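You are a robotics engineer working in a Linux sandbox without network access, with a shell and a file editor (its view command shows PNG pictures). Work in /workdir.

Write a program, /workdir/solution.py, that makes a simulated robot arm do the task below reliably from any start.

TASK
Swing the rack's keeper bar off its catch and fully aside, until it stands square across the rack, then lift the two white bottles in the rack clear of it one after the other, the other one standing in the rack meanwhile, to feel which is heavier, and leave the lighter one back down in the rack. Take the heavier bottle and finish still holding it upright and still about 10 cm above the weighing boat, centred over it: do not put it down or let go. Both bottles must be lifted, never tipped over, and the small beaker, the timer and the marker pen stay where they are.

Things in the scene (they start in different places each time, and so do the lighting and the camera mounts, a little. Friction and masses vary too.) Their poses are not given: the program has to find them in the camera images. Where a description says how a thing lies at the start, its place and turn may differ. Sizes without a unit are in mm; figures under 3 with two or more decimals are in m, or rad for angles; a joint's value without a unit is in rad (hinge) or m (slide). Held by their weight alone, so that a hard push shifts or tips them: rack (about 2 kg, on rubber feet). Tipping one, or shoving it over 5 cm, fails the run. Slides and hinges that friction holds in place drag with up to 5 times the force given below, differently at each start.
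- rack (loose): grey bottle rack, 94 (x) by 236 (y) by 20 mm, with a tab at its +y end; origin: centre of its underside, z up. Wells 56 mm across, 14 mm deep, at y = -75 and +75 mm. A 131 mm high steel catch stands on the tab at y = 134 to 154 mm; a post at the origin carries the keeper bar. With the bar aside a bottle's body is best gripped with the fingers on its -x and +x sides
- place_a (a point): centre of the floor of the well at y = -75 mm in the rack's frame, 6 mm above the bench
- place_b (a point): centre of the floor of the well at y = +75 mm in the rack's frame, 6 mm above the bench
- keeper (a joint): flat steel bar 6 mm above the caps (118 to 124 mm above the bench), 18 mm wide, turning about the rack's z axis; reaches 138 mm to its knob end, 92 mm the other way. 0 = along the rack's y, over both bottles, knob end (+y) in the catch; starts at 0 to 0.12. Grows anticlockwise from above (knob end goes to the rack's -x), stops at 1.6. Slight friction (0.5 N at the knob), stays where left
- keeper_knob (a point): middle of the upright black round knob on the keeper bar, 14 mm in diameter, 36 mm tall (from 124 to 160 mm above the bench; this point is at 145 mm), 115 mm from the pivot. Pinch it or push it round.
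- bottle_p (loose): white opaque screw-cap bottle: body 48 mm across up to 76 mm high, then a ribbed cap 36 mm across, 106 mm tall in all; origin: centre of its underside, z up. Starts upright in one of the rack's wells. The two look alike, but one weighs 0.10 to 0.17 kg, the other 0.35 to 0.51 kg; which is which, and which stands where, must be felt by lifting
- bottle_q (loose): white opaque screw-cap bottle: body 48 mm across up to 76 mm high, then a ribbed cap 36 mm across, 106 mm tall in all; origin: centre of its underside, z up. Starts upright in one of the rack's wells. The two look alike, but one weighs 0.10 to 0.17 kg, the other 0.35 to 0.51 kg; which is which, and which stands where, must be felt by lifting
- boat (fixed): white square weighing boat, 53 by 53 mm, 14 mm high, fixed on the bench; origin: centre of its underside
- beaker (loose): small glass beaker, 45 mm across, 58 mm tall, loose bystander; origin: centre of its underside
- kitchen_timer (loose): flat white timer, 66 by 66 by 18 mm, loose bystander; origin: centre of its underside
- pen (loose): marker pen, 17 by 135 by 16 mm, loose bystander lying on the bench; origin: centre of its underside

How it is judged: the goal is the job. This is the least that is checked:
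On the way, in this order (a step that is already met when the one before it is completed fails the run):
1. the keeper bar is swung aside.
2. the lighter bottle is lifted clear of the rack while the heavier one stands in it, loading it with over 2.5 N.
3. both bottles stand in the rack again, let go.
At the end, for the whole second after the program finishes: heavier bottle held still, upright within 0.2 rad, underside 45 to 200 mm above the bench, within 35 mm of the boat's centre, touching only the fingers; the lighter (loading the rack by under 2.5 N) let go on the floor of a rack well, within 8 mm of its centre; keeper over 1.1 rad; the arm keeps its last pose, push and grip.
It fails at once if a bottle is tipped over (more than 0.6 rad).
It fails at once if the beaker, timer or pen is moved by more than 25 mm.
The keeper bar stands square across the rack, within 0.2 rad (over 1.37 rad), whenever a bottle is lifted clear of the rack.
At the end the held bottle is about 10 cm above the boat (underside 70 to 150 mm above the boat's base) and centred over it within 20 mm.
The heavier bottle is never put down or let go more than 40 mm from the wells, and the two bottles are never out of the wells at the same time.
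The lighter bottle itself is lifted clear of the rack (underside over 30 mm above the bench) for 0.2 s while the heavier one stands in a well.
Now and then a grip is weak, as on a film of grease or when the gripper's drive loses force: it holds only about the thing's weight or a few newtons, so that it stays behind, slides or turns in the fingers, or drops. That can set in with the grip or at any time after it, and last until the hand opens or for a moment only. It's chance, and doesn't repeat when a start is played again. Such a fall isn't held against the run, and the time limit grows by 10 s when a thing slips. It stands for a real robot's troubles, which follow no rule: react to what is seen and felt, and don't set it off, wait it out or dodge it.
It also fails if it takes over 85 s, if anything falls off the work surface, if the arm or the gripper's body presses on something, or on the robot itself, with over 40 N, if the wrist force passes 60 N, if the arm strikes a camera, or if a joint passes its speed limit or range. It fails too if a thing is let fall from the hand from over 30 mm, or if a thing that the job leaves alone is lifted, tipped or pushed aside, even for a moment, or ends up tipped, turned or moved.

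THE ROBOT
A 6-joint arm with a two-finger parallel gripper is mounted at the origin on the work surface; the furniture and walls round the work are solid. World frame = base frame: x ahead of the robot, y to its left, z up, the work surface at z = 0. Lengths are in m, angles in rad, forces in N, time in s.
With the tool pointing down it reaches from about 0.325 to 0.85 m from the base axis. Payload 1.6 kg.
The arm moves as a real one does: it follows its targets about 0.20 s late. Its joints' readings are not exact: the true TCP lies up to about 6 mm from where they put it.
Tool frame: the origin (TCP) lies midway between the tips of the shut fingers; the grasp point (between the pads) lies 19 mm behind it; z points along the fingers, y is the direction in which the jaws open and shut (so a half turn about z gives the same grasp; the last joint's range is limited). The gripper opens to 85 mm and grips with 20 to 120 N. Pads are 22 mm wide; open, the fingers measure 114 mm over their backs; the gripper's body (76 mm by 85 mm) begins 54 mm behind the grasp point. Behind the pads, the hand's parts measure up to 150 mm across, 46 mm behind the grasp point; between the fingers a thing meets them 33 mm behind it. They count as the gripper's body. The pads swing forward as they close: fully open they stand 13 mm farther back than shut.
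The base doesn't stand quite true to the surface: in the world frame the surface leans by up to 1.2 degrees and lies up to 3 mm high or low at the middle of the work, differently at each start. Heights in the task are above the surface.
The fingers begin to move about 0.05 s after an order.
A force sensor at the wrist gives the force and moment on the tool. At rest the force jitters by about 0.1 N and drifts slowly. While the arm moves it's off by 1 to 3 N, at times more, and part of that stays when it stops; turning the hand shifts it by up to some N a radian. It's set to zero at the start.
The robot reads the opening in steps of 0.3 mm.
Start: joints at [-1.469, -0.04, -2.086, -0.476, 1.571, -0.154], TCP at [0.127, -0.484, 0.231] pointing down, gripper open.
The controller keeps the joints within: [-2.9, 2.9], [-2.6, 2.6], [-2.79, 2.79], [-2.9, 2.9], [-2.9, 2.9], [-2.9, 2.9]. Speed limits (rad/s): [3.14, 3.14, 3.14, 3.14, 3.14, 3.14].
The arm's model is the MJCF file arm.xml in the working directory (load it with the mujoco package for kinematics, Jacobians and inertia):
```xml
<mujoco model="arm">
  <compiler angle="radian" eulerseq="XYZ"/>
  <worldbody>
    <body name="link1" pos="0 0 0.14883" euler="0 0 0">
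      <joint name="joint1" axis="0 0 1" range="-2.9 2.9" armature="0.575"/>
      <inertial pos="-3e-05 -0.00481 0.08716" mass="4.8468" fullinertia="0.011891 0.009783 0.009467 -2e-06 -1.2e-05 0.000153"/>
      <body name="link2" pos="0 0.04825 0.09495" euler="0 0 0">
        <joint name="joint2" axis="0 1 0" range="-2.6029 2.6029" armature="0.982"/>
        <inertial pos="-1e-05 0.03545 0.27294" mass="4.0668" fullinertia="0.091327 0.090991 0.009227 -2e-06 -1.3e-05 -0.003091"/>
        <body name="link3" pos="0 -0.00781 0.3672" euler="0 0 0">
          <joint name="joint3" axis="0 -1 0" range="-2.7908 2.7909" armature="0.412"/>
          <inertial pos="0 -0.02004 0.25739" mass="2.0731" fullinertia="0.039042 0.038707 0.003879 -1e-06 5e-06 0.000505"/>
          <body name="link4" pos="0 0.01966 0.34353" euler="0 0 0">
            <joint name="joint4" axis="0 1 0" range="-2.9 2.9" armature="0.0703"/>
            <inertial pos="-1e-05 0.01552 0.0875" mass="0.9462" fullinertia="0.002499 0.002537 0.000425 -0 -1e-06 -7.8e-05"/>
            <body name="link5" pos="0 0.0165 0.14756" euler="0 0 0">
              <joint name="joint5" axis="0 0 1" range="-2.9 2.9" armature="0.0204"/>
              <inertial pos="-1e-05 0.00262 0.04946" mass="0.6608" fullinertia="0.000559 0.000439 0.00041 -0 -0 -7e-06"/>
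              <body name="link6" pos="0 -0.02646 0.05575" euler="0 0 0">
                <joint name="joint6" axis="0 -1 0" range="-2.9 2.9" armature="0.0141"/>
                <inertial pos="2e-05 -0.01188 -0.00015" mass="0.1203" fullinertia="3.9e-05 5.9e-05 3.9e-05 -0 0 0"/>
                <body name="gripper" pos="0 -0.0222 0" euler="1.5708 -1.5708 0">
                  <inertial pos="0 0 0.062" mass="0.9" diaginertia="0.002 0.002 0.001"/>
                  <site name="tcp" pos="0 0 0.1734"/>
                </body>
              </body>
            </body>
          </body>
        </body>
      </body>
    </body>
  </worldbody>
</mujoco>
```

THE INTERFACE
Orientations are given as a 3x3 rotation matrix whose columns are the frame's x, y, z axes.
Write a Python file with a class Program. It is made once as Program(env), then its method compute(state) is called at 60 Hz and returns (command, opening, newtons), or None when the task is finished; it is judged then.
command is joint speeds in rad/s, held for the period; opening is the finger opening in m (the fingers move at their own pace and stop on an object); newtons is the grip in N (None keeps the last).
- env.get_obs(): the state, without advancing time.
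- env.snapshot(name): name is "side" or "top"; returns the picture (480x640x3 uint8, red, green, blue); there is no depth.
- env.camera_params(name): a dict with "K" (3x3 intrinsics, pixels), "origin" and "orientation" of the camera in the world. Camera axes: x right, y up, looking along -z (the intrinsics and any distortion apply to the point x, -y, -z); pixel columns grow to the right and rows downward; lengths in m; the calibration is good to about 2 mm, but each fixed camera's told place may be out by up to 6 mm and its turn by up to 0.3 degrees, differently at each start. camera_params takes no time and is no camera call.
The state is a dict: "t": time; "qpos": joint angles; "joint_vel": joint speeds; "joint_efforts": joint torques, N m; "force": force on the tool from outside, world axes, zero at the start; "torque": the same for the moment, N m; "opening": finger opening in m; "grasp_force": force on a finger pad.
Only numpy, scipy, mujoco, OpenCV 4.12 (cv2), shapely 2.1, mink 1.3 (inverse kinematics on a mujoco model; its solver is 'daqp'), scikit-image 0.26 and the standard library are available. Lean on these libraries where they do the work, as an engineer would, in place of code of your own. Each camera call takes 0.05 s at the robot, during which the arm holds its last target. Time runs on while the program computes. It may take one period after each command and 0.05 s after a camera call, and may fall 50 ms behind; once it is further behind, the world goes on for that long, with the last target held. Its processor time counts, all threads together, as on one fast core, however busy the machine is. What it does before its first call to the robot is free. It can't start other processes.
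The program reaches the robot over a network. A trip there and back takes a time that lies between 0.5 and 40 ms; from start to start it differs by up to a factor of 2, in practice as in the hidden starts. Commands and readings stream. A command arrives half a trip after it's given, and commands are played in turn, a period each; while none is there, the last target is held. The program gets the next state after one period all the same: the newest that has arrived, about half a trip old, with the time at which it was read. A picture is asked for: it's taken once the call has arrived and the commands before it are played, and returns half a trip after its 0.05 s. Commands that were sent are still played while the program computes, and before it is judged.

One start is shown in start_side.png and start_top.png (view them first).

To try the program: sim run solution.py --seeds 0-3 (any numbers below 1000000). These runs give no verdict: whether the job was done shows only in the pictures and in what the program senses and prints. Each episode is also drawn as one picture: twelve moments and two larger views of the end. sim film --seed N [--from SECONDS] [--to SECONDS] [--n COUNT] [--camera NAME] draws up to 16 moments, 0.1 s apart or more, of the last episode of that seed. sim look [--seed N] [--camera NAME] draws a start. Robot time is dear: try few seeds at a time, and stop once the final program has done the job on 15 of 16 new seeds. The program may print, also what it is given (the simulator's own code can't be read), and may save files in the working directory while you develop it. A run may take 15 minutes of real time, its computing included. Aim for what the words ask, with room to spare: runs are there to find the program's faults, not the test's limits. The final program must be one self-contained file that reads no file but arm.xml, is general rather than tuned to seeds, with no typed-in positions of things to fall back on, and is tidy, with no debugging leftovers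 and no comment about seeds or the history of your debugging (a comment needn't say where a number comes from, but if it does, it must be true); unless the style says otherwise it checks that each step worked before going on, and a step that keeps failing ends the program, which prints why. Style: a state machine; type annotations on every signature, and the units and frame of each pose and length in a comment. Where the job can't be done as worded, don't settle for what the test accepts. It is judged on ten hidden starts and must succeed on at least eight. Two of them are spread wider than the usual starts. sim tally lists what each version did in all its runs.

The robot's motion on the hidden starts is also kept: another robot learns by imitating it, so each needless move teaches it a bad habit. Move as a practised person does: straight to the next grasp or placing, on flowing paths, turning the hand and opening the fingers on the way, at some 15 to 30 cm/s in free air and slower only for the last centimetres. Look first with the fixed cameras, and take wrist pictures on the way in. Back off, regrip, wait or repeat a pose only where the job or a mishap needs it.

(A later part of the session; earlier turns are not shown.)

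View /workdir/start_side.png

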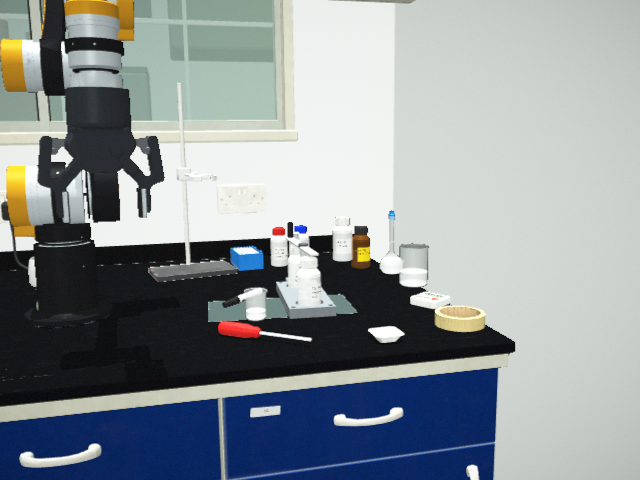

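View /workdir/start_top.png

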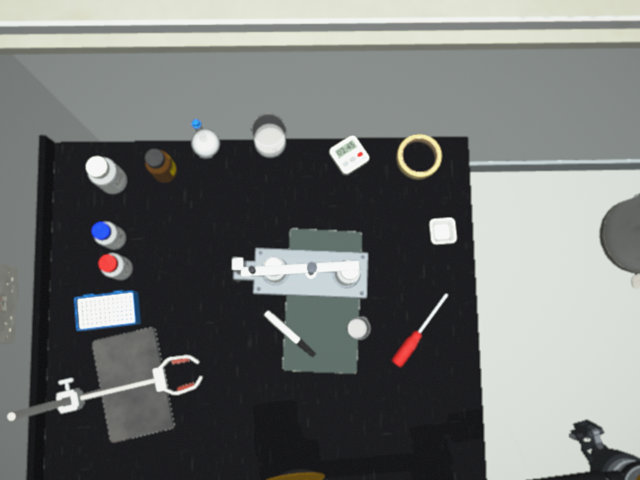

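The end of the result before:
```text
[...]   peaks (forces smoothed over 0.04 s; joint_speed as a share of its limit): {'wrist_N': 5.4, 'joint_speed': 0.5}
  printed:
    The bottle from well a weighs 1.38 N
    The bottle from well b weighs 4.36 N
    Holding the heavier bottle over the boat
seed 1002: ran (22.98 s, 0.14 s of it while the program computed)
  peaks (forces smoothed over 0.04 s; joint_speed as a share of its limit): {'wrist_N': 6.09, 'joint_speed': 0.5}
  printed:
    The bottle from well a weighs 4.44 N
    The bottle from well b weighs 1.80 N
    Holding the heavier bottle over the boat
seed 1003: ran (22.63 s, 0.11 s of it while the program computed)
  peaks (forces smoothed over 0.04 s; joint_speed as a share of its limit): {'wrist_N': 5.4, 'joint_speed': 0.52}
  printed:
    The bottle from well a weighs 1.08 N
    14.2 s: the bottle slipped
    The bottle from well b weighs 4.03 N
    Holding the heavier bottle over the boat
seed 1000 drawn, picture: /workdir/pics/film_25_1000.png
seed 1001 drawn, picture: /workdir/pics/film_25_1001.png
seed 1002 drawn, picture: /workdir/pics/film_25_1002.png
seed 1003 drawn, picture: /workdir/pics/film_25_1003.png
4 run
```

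```bash
cd /workdir; md5sum solution.py; python -c "import ast;ast.parse(open('solution.py').read())"; cat > dev/ends.py <<'E'
import cv2,numpy as np,glob,sys,os
o=[]
for s in sys.argv[1:]:
    im=cv2.imread(max(glob.glob(f'pics/film_*_{s}.png'),key=os.path.getmtime))[675:]
    t=np.hstack([im[70:400,100:580],im[70:400,780:1120]]).copy();cv2.putText(t,s,(5,20),0,.7,(0,255,255),2);o.append(t)
cv2.imwrite('dev/m.png',cv2.resize(np.vstack([np.hstack(o[i:i+2]) for i in range(0,len(o),2)]),None,fx=1.2,fy=1.2,interpolation=cv2.INTER_CUBIC))
E
python dev/ends.py 1000 1001 1002 1003; sim tally solution.py
```

View /workdir/dev/m.png

```text
5a9a19e3f4af23877e54b2a10f2302d0  solution.py
version 1, dev/grab.py: 1 runs, on seeds 0; peak wrist force 0 N, highest fall 0 mm, largest shift of a thing to be left alone 0 mm
version 2, dev/exp1.py: 1 runs, on seeds 0; peak wrist force 22 N, highest fall 0 mm, largest shift of a thing to be left alone 0 mm
version 3, dev/logged.py: 10 runs, on seeds 0-5,8,11,20,44; peak wrist force 16 N, highest fall 5 mm, largest shift of a thing to be left alone 0 mm
version 4, dev/logged.py: 4 runs, on seeds 2,8,11,44; peak wrist force 6 N, highest fall 0 mm, largest shift of a thing to be left alone 0 mm
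version 5, dev/inj_rim.py: 1 runs, on seeds 13; peak wrist force 14 N, highest fall 0 mm, largest shift of a thing to be left alone 0 mm
version 6, dev/inj_drop.py: 1 runs, on seeds 12; peak wrist force 6 N, highest fall 101 mm, largest shift of a thing to be left alone 0 mm
version 7, dev/inj_drop.py: 2 runs, on seeds 11,16; peak wrist force 6 N, highest fall 103 mm, largest shift of a thing to be left alone 0 mm
version 8, dev/inj_drop.py: 1 runs, on seeds 16; peak wrist force 6 N, highest fall 12 mm, largest shift of a thing to be left alone 0 mm
version 9, solution.py as it stands: 4 runs, on seeds 1000-1003; peak wrist force 6 N, highest fall 0 mm, largest shift of a thing to be left alone 0 mm
```

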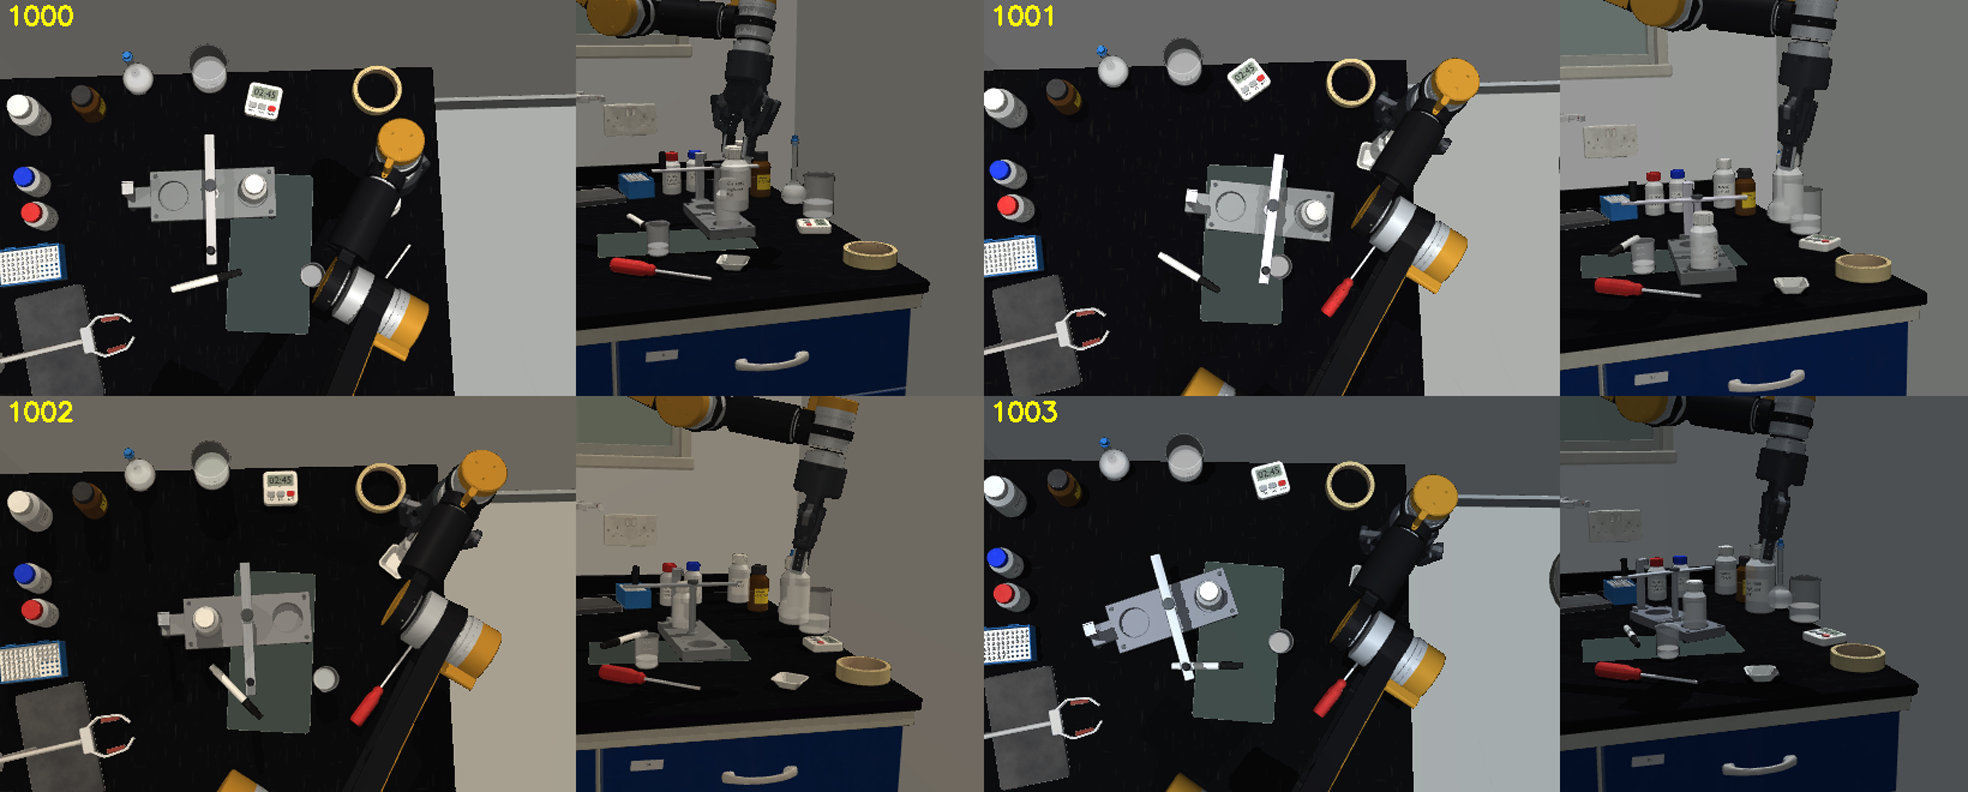

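```bash
cd /workdir; sim run solution.py --seeds 1004-1009 | grep -v drawn; python dev/ends.py $(seq 1004 1009)
```

View /workdir/dev/m.png

```text
seed 1004: ran (22.17 s, 0.07 s of it while the program computed)
  peaks (forces smoothed over 0.04 s; joint_speed as a share of its limit): {'wrist_N': 5.08, 'joint_speed': 0.51}
  printed:
    The bottle from well a weighs 3.82 N
    The bottle from well b weighs 1.44 N
    Holding the heavier bottle over the boat
seed 1005: ran (22.33 s, 0.11 s of it while the program computed)
  peaks (forces smoothed over 0.04 s; joint_speed as a share of its limit): {'wrist_N': 7.07, 'joint_speed': 0.5}
  printed:
    The bottle from well a weighs 4.64 N
    The bottle from well b weighs 0.93 N
    Holding the heavier bottle over the boat
seed 1006: ran (22.38 s, 0.09 s of it while the program computed)
  peaks (forces smoothed over 0.04 s; joint_speed as a share of its limit): {'wrist_N': 5.22, 'joint_speed': 0.53}
  printed:
    The bottle from well a weighs 1.22 N
    14.1 s: the bottle slipped
    The bottle from well b weighs 4.41 N
    Holding the heavier bottle over the boat
seed 1007: ran (22.94 s, 0.07 s of it while the program computed)
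  peaks (forces smoothed over 0.04 s; joint_speed as a share of its limit): {'wrist_N': 5.0, 'joint_speed': 0.5}
  printed:
    The bottle from well a weighs 4.07 N
    The bottle from well b weighs 1.10 N
    Holding the heavier bottle over the boat
seed 1008: ran (25.23 s, 0.11 s of it while the program computed)
  peaks (forces smoothed over 0.04 s; joint_speed as a share of its limit): {'wrist_N': 6.71, 'joint_speed': 0.49}
  printed:
    9.1 s: the bottle slipped
    The bottle from well a weighs 4.62 N
    The bottle from well b weighs 0.59 N
    Holding the heavier bottle over the boat
seed 1009: ran (23.51 s, 0.12 s of it while the program computed)
  peaks (forces smoothed over 0.04 s; joint_speed as a share of its limit): {'wrist_N': 6.13, 'joint_speed': 0.52}
  printed:
    The bottle from well a weighs 4.85 N
    The bottle from well b weighs 1.07 N
    Holding the heavier bottle over the boat
6 run
```

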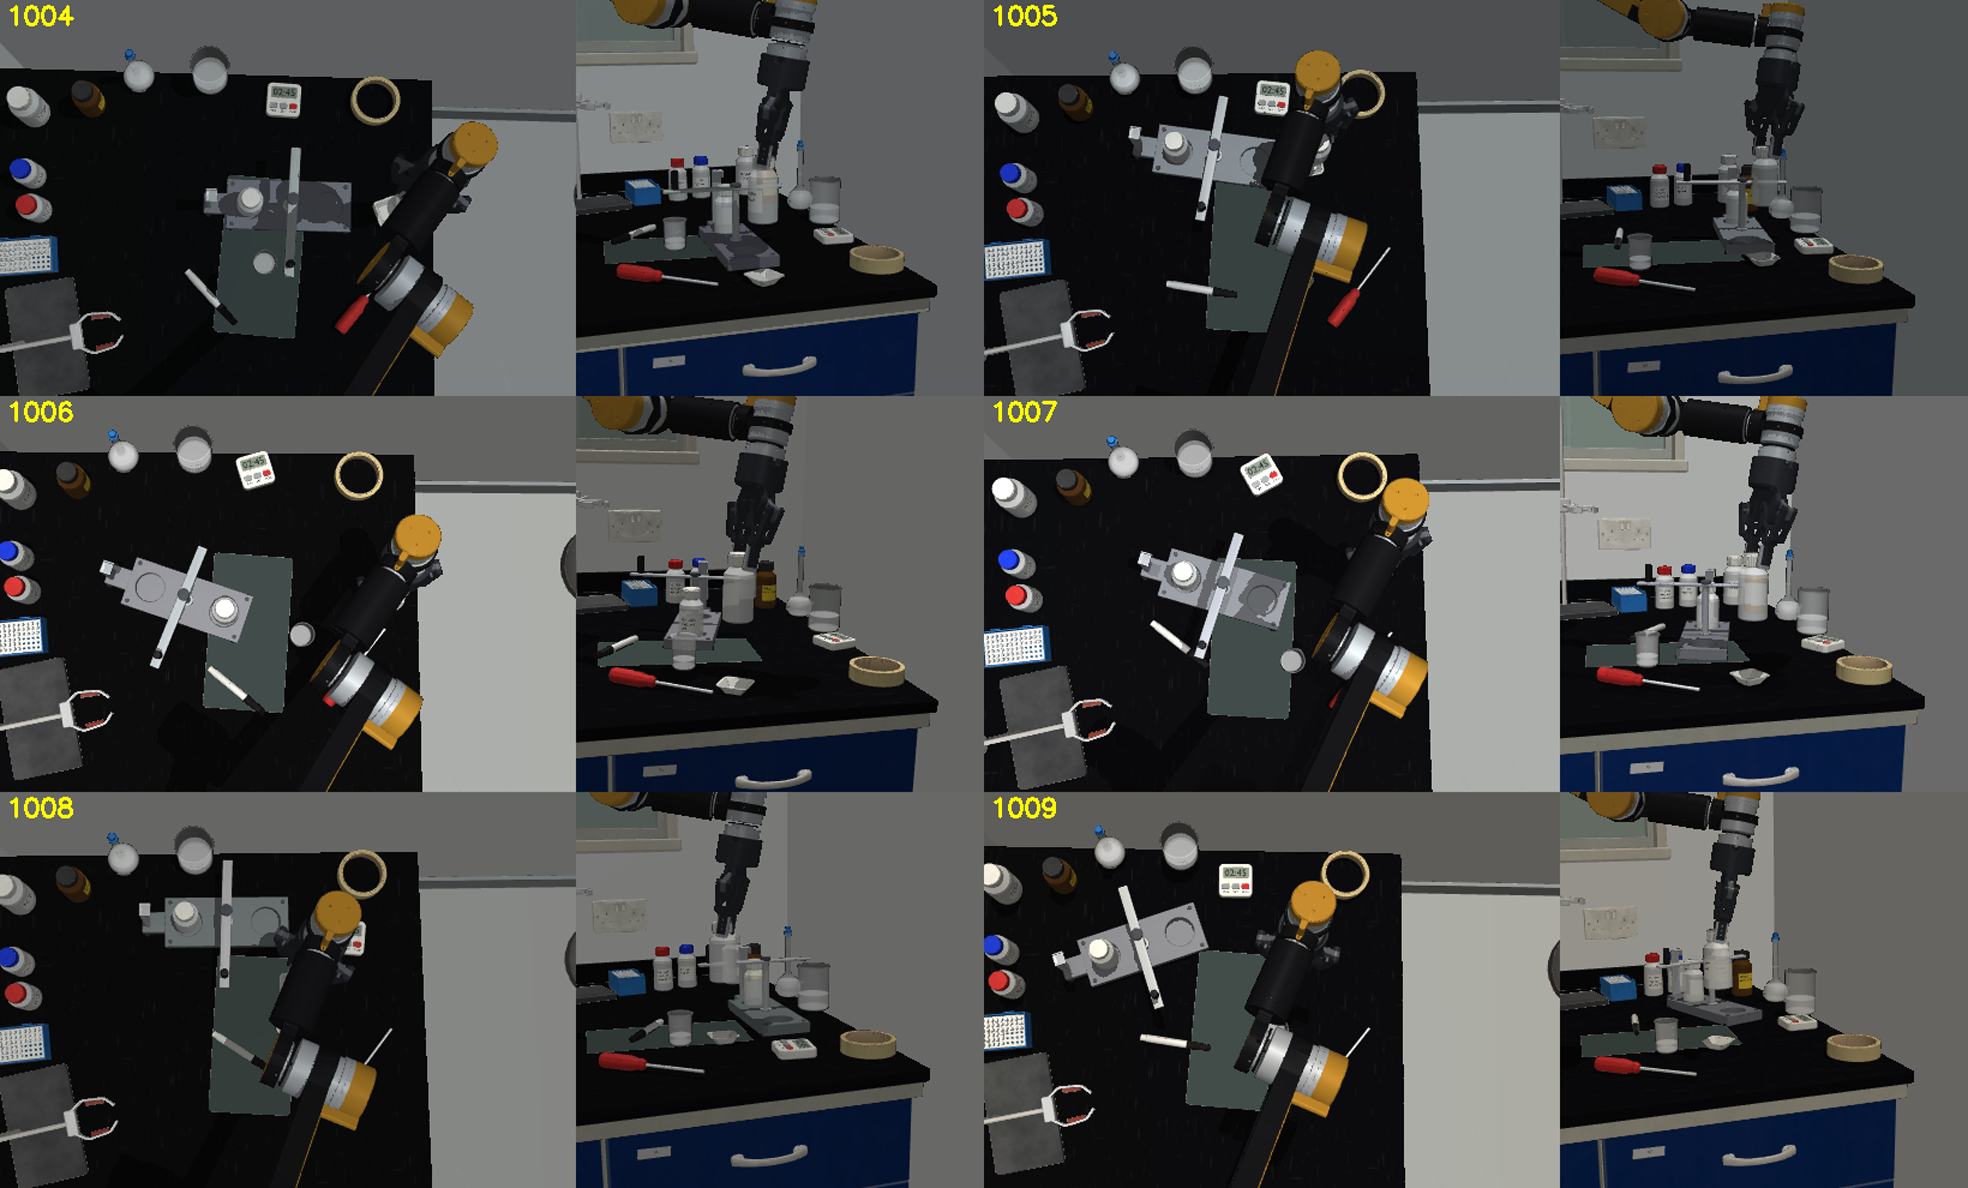

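```bash
cd /workdir; sim run solution.py --seeds 1010-1015 | grep -v drawn; python dev/ends.py $(seq 1010 1015); sim tally solution.py | tail -1
```

View /workdir/dev/m.png

```text
seed 1010: ran (22.7 s, 0.14 s of it while the program computed)
  peaks (forces smoothed over 0.04 s; joint_speed as a share of its limit): {'wrist_N': 8.76, 'joint_speed': 0.49}
  printed:
    The bottle from well a weighs 4.41 N
    The bottle from well b weighs 1.84 N
    Holding the heavier bottle over the boat
seed 1011: ran (23.55 s, 0.09 s of it while the program computed)
  peaks (forces smoothed over 0.04 s; joint_speed as a share of its limit): {'wrist_N': 5.26, 'joint_speed': 0.49}
  printed:
    The bottle from well a weighs 4.32 N
    The bottle from well b weighs 0.59 N
    Holding the heavier bottle over the boat
seed 1012: ran (25.68 s, 0.14 s of it while the program computed)
  peaks (forces smoothed over 0.04 s; joint_speed as a share of its limit): {'wrist_N': 10.47, 'joint_speed': 0.48}
  printed:
    The bottle from well a weighs 4.07 N
    11.2 s: the bottle touched down early
    The bottle from well b weighs 1.63 N
    Holding the heavier bottle over the boat
seed 1013: ran (19.32 s, 0.14 s of it while the program computed)
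  peaks (forces smoothed over 0.04 s; joint_speed as a share of its limit): {'wrist_N': 4.96, 'joint_speed': 0.5}
  printed:
    The bottle from well a weighs 0.94 N
    The bottle from well b weighs 3.78 N
    Holding the heavier bottle over the boat
seed 1014: ran (23.59 s, 0.12 s of it while the program computed)
  peaks (forces smoothed over 0.04 s; joint_speed as a share of its limit): {'wrist_N': 5.6, 'joint_speed': 0.5}
  printed:
    The bottle from well a weighs 4.07 N
    The bottle from well b weighs 1.91 N
    Holding the heavier bottle over the boat
seed 1015: ran (23.97 s, 0.11 s of it while the program computed)
  peaks (forces smoothed over 0.04 s; joint_speed as a share of its limit): {'wrist_N': 6.68, 'joint_speed': 0.45}
  printed:
    The bottle from well a weighs 1.73 N
    14.1 s: the bottle slipped
    16.1 s: the bottle slipped
    The bottle from well b weighs 4.91 N
    Holding the heavier bottle over the boat
6 run
version 9, solution.py as it stands: 16 runs, on seeds 1000-1015; peak wrist force 10 N, highest fall 18 mm, largest shift of a thing to be left alone 0 mm
```

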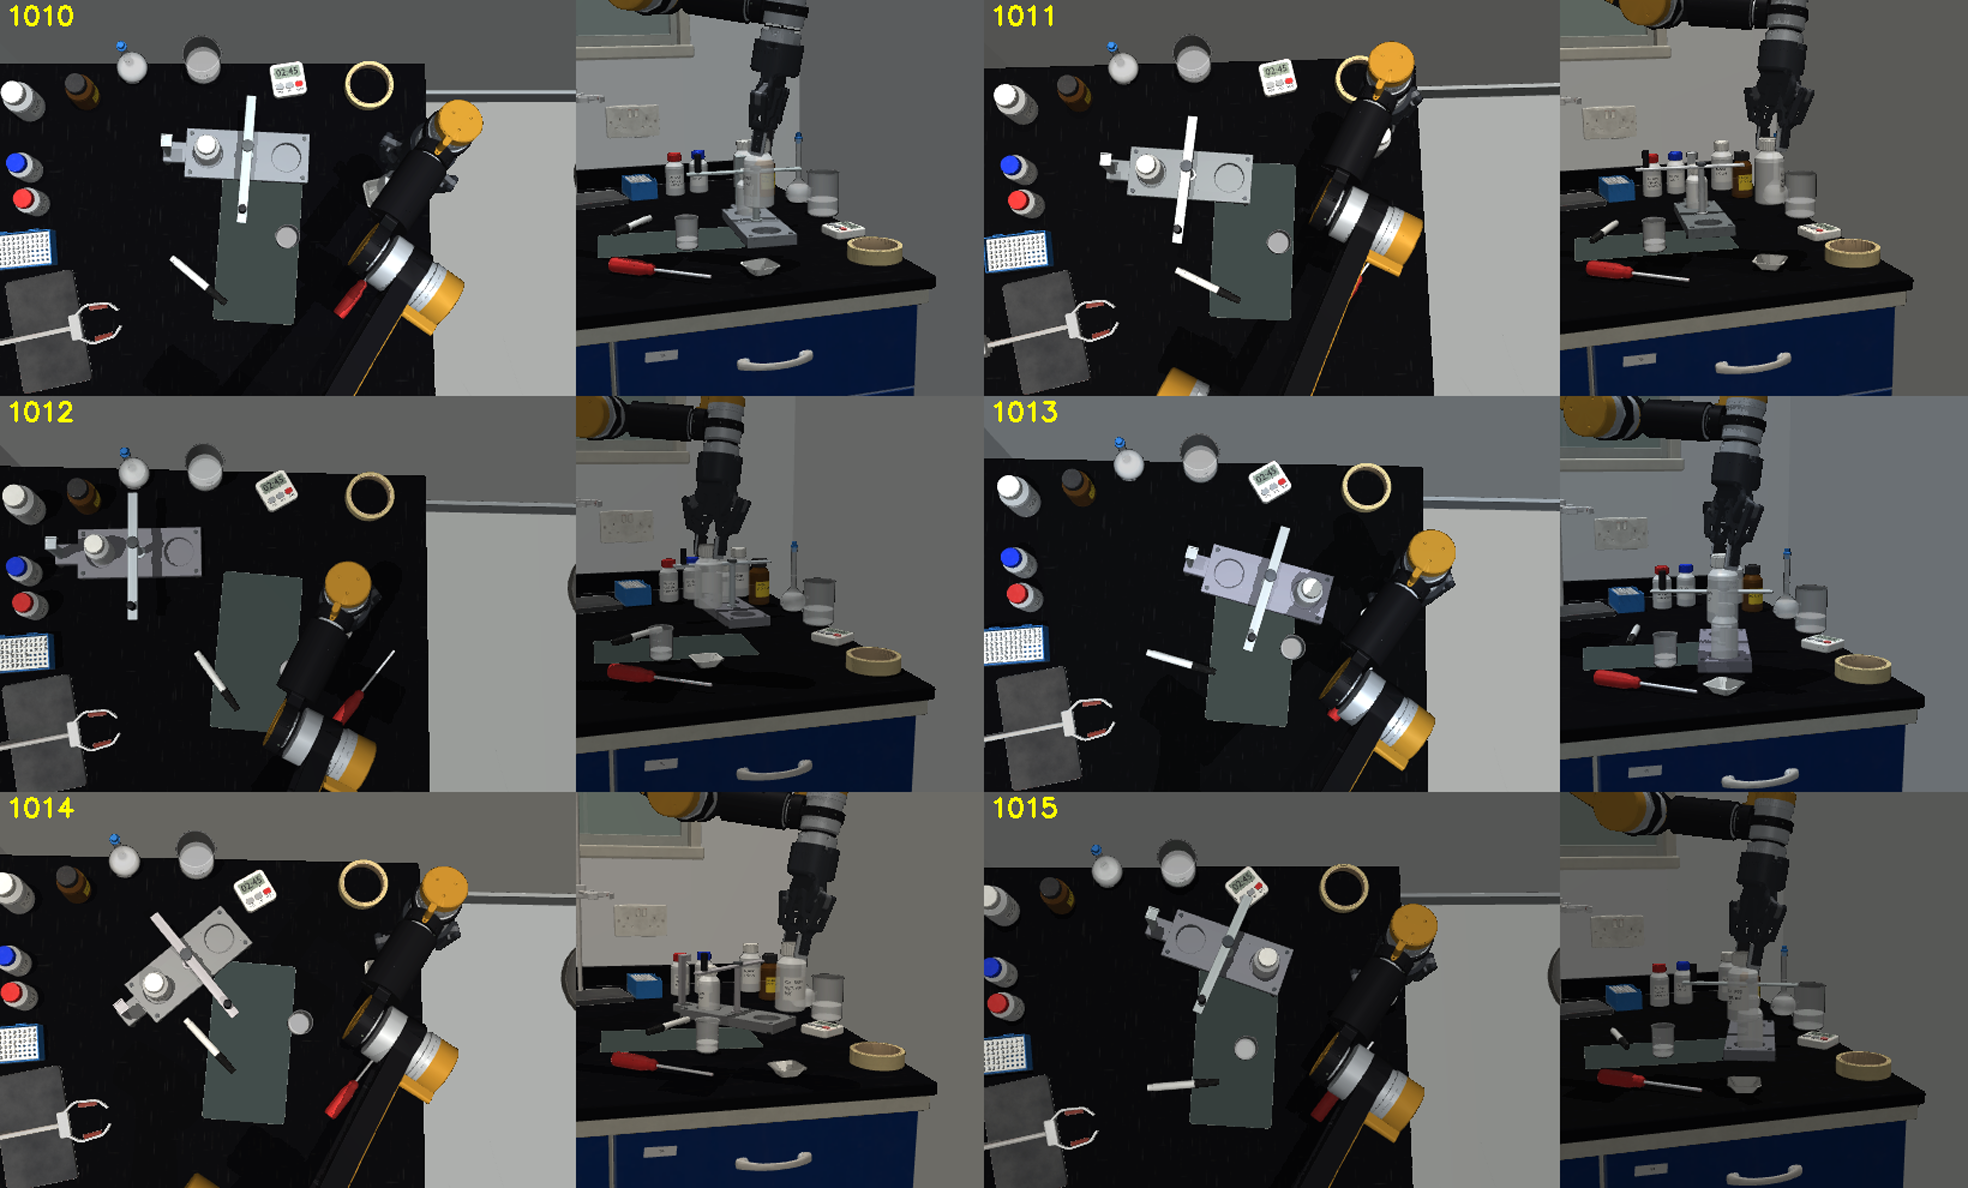

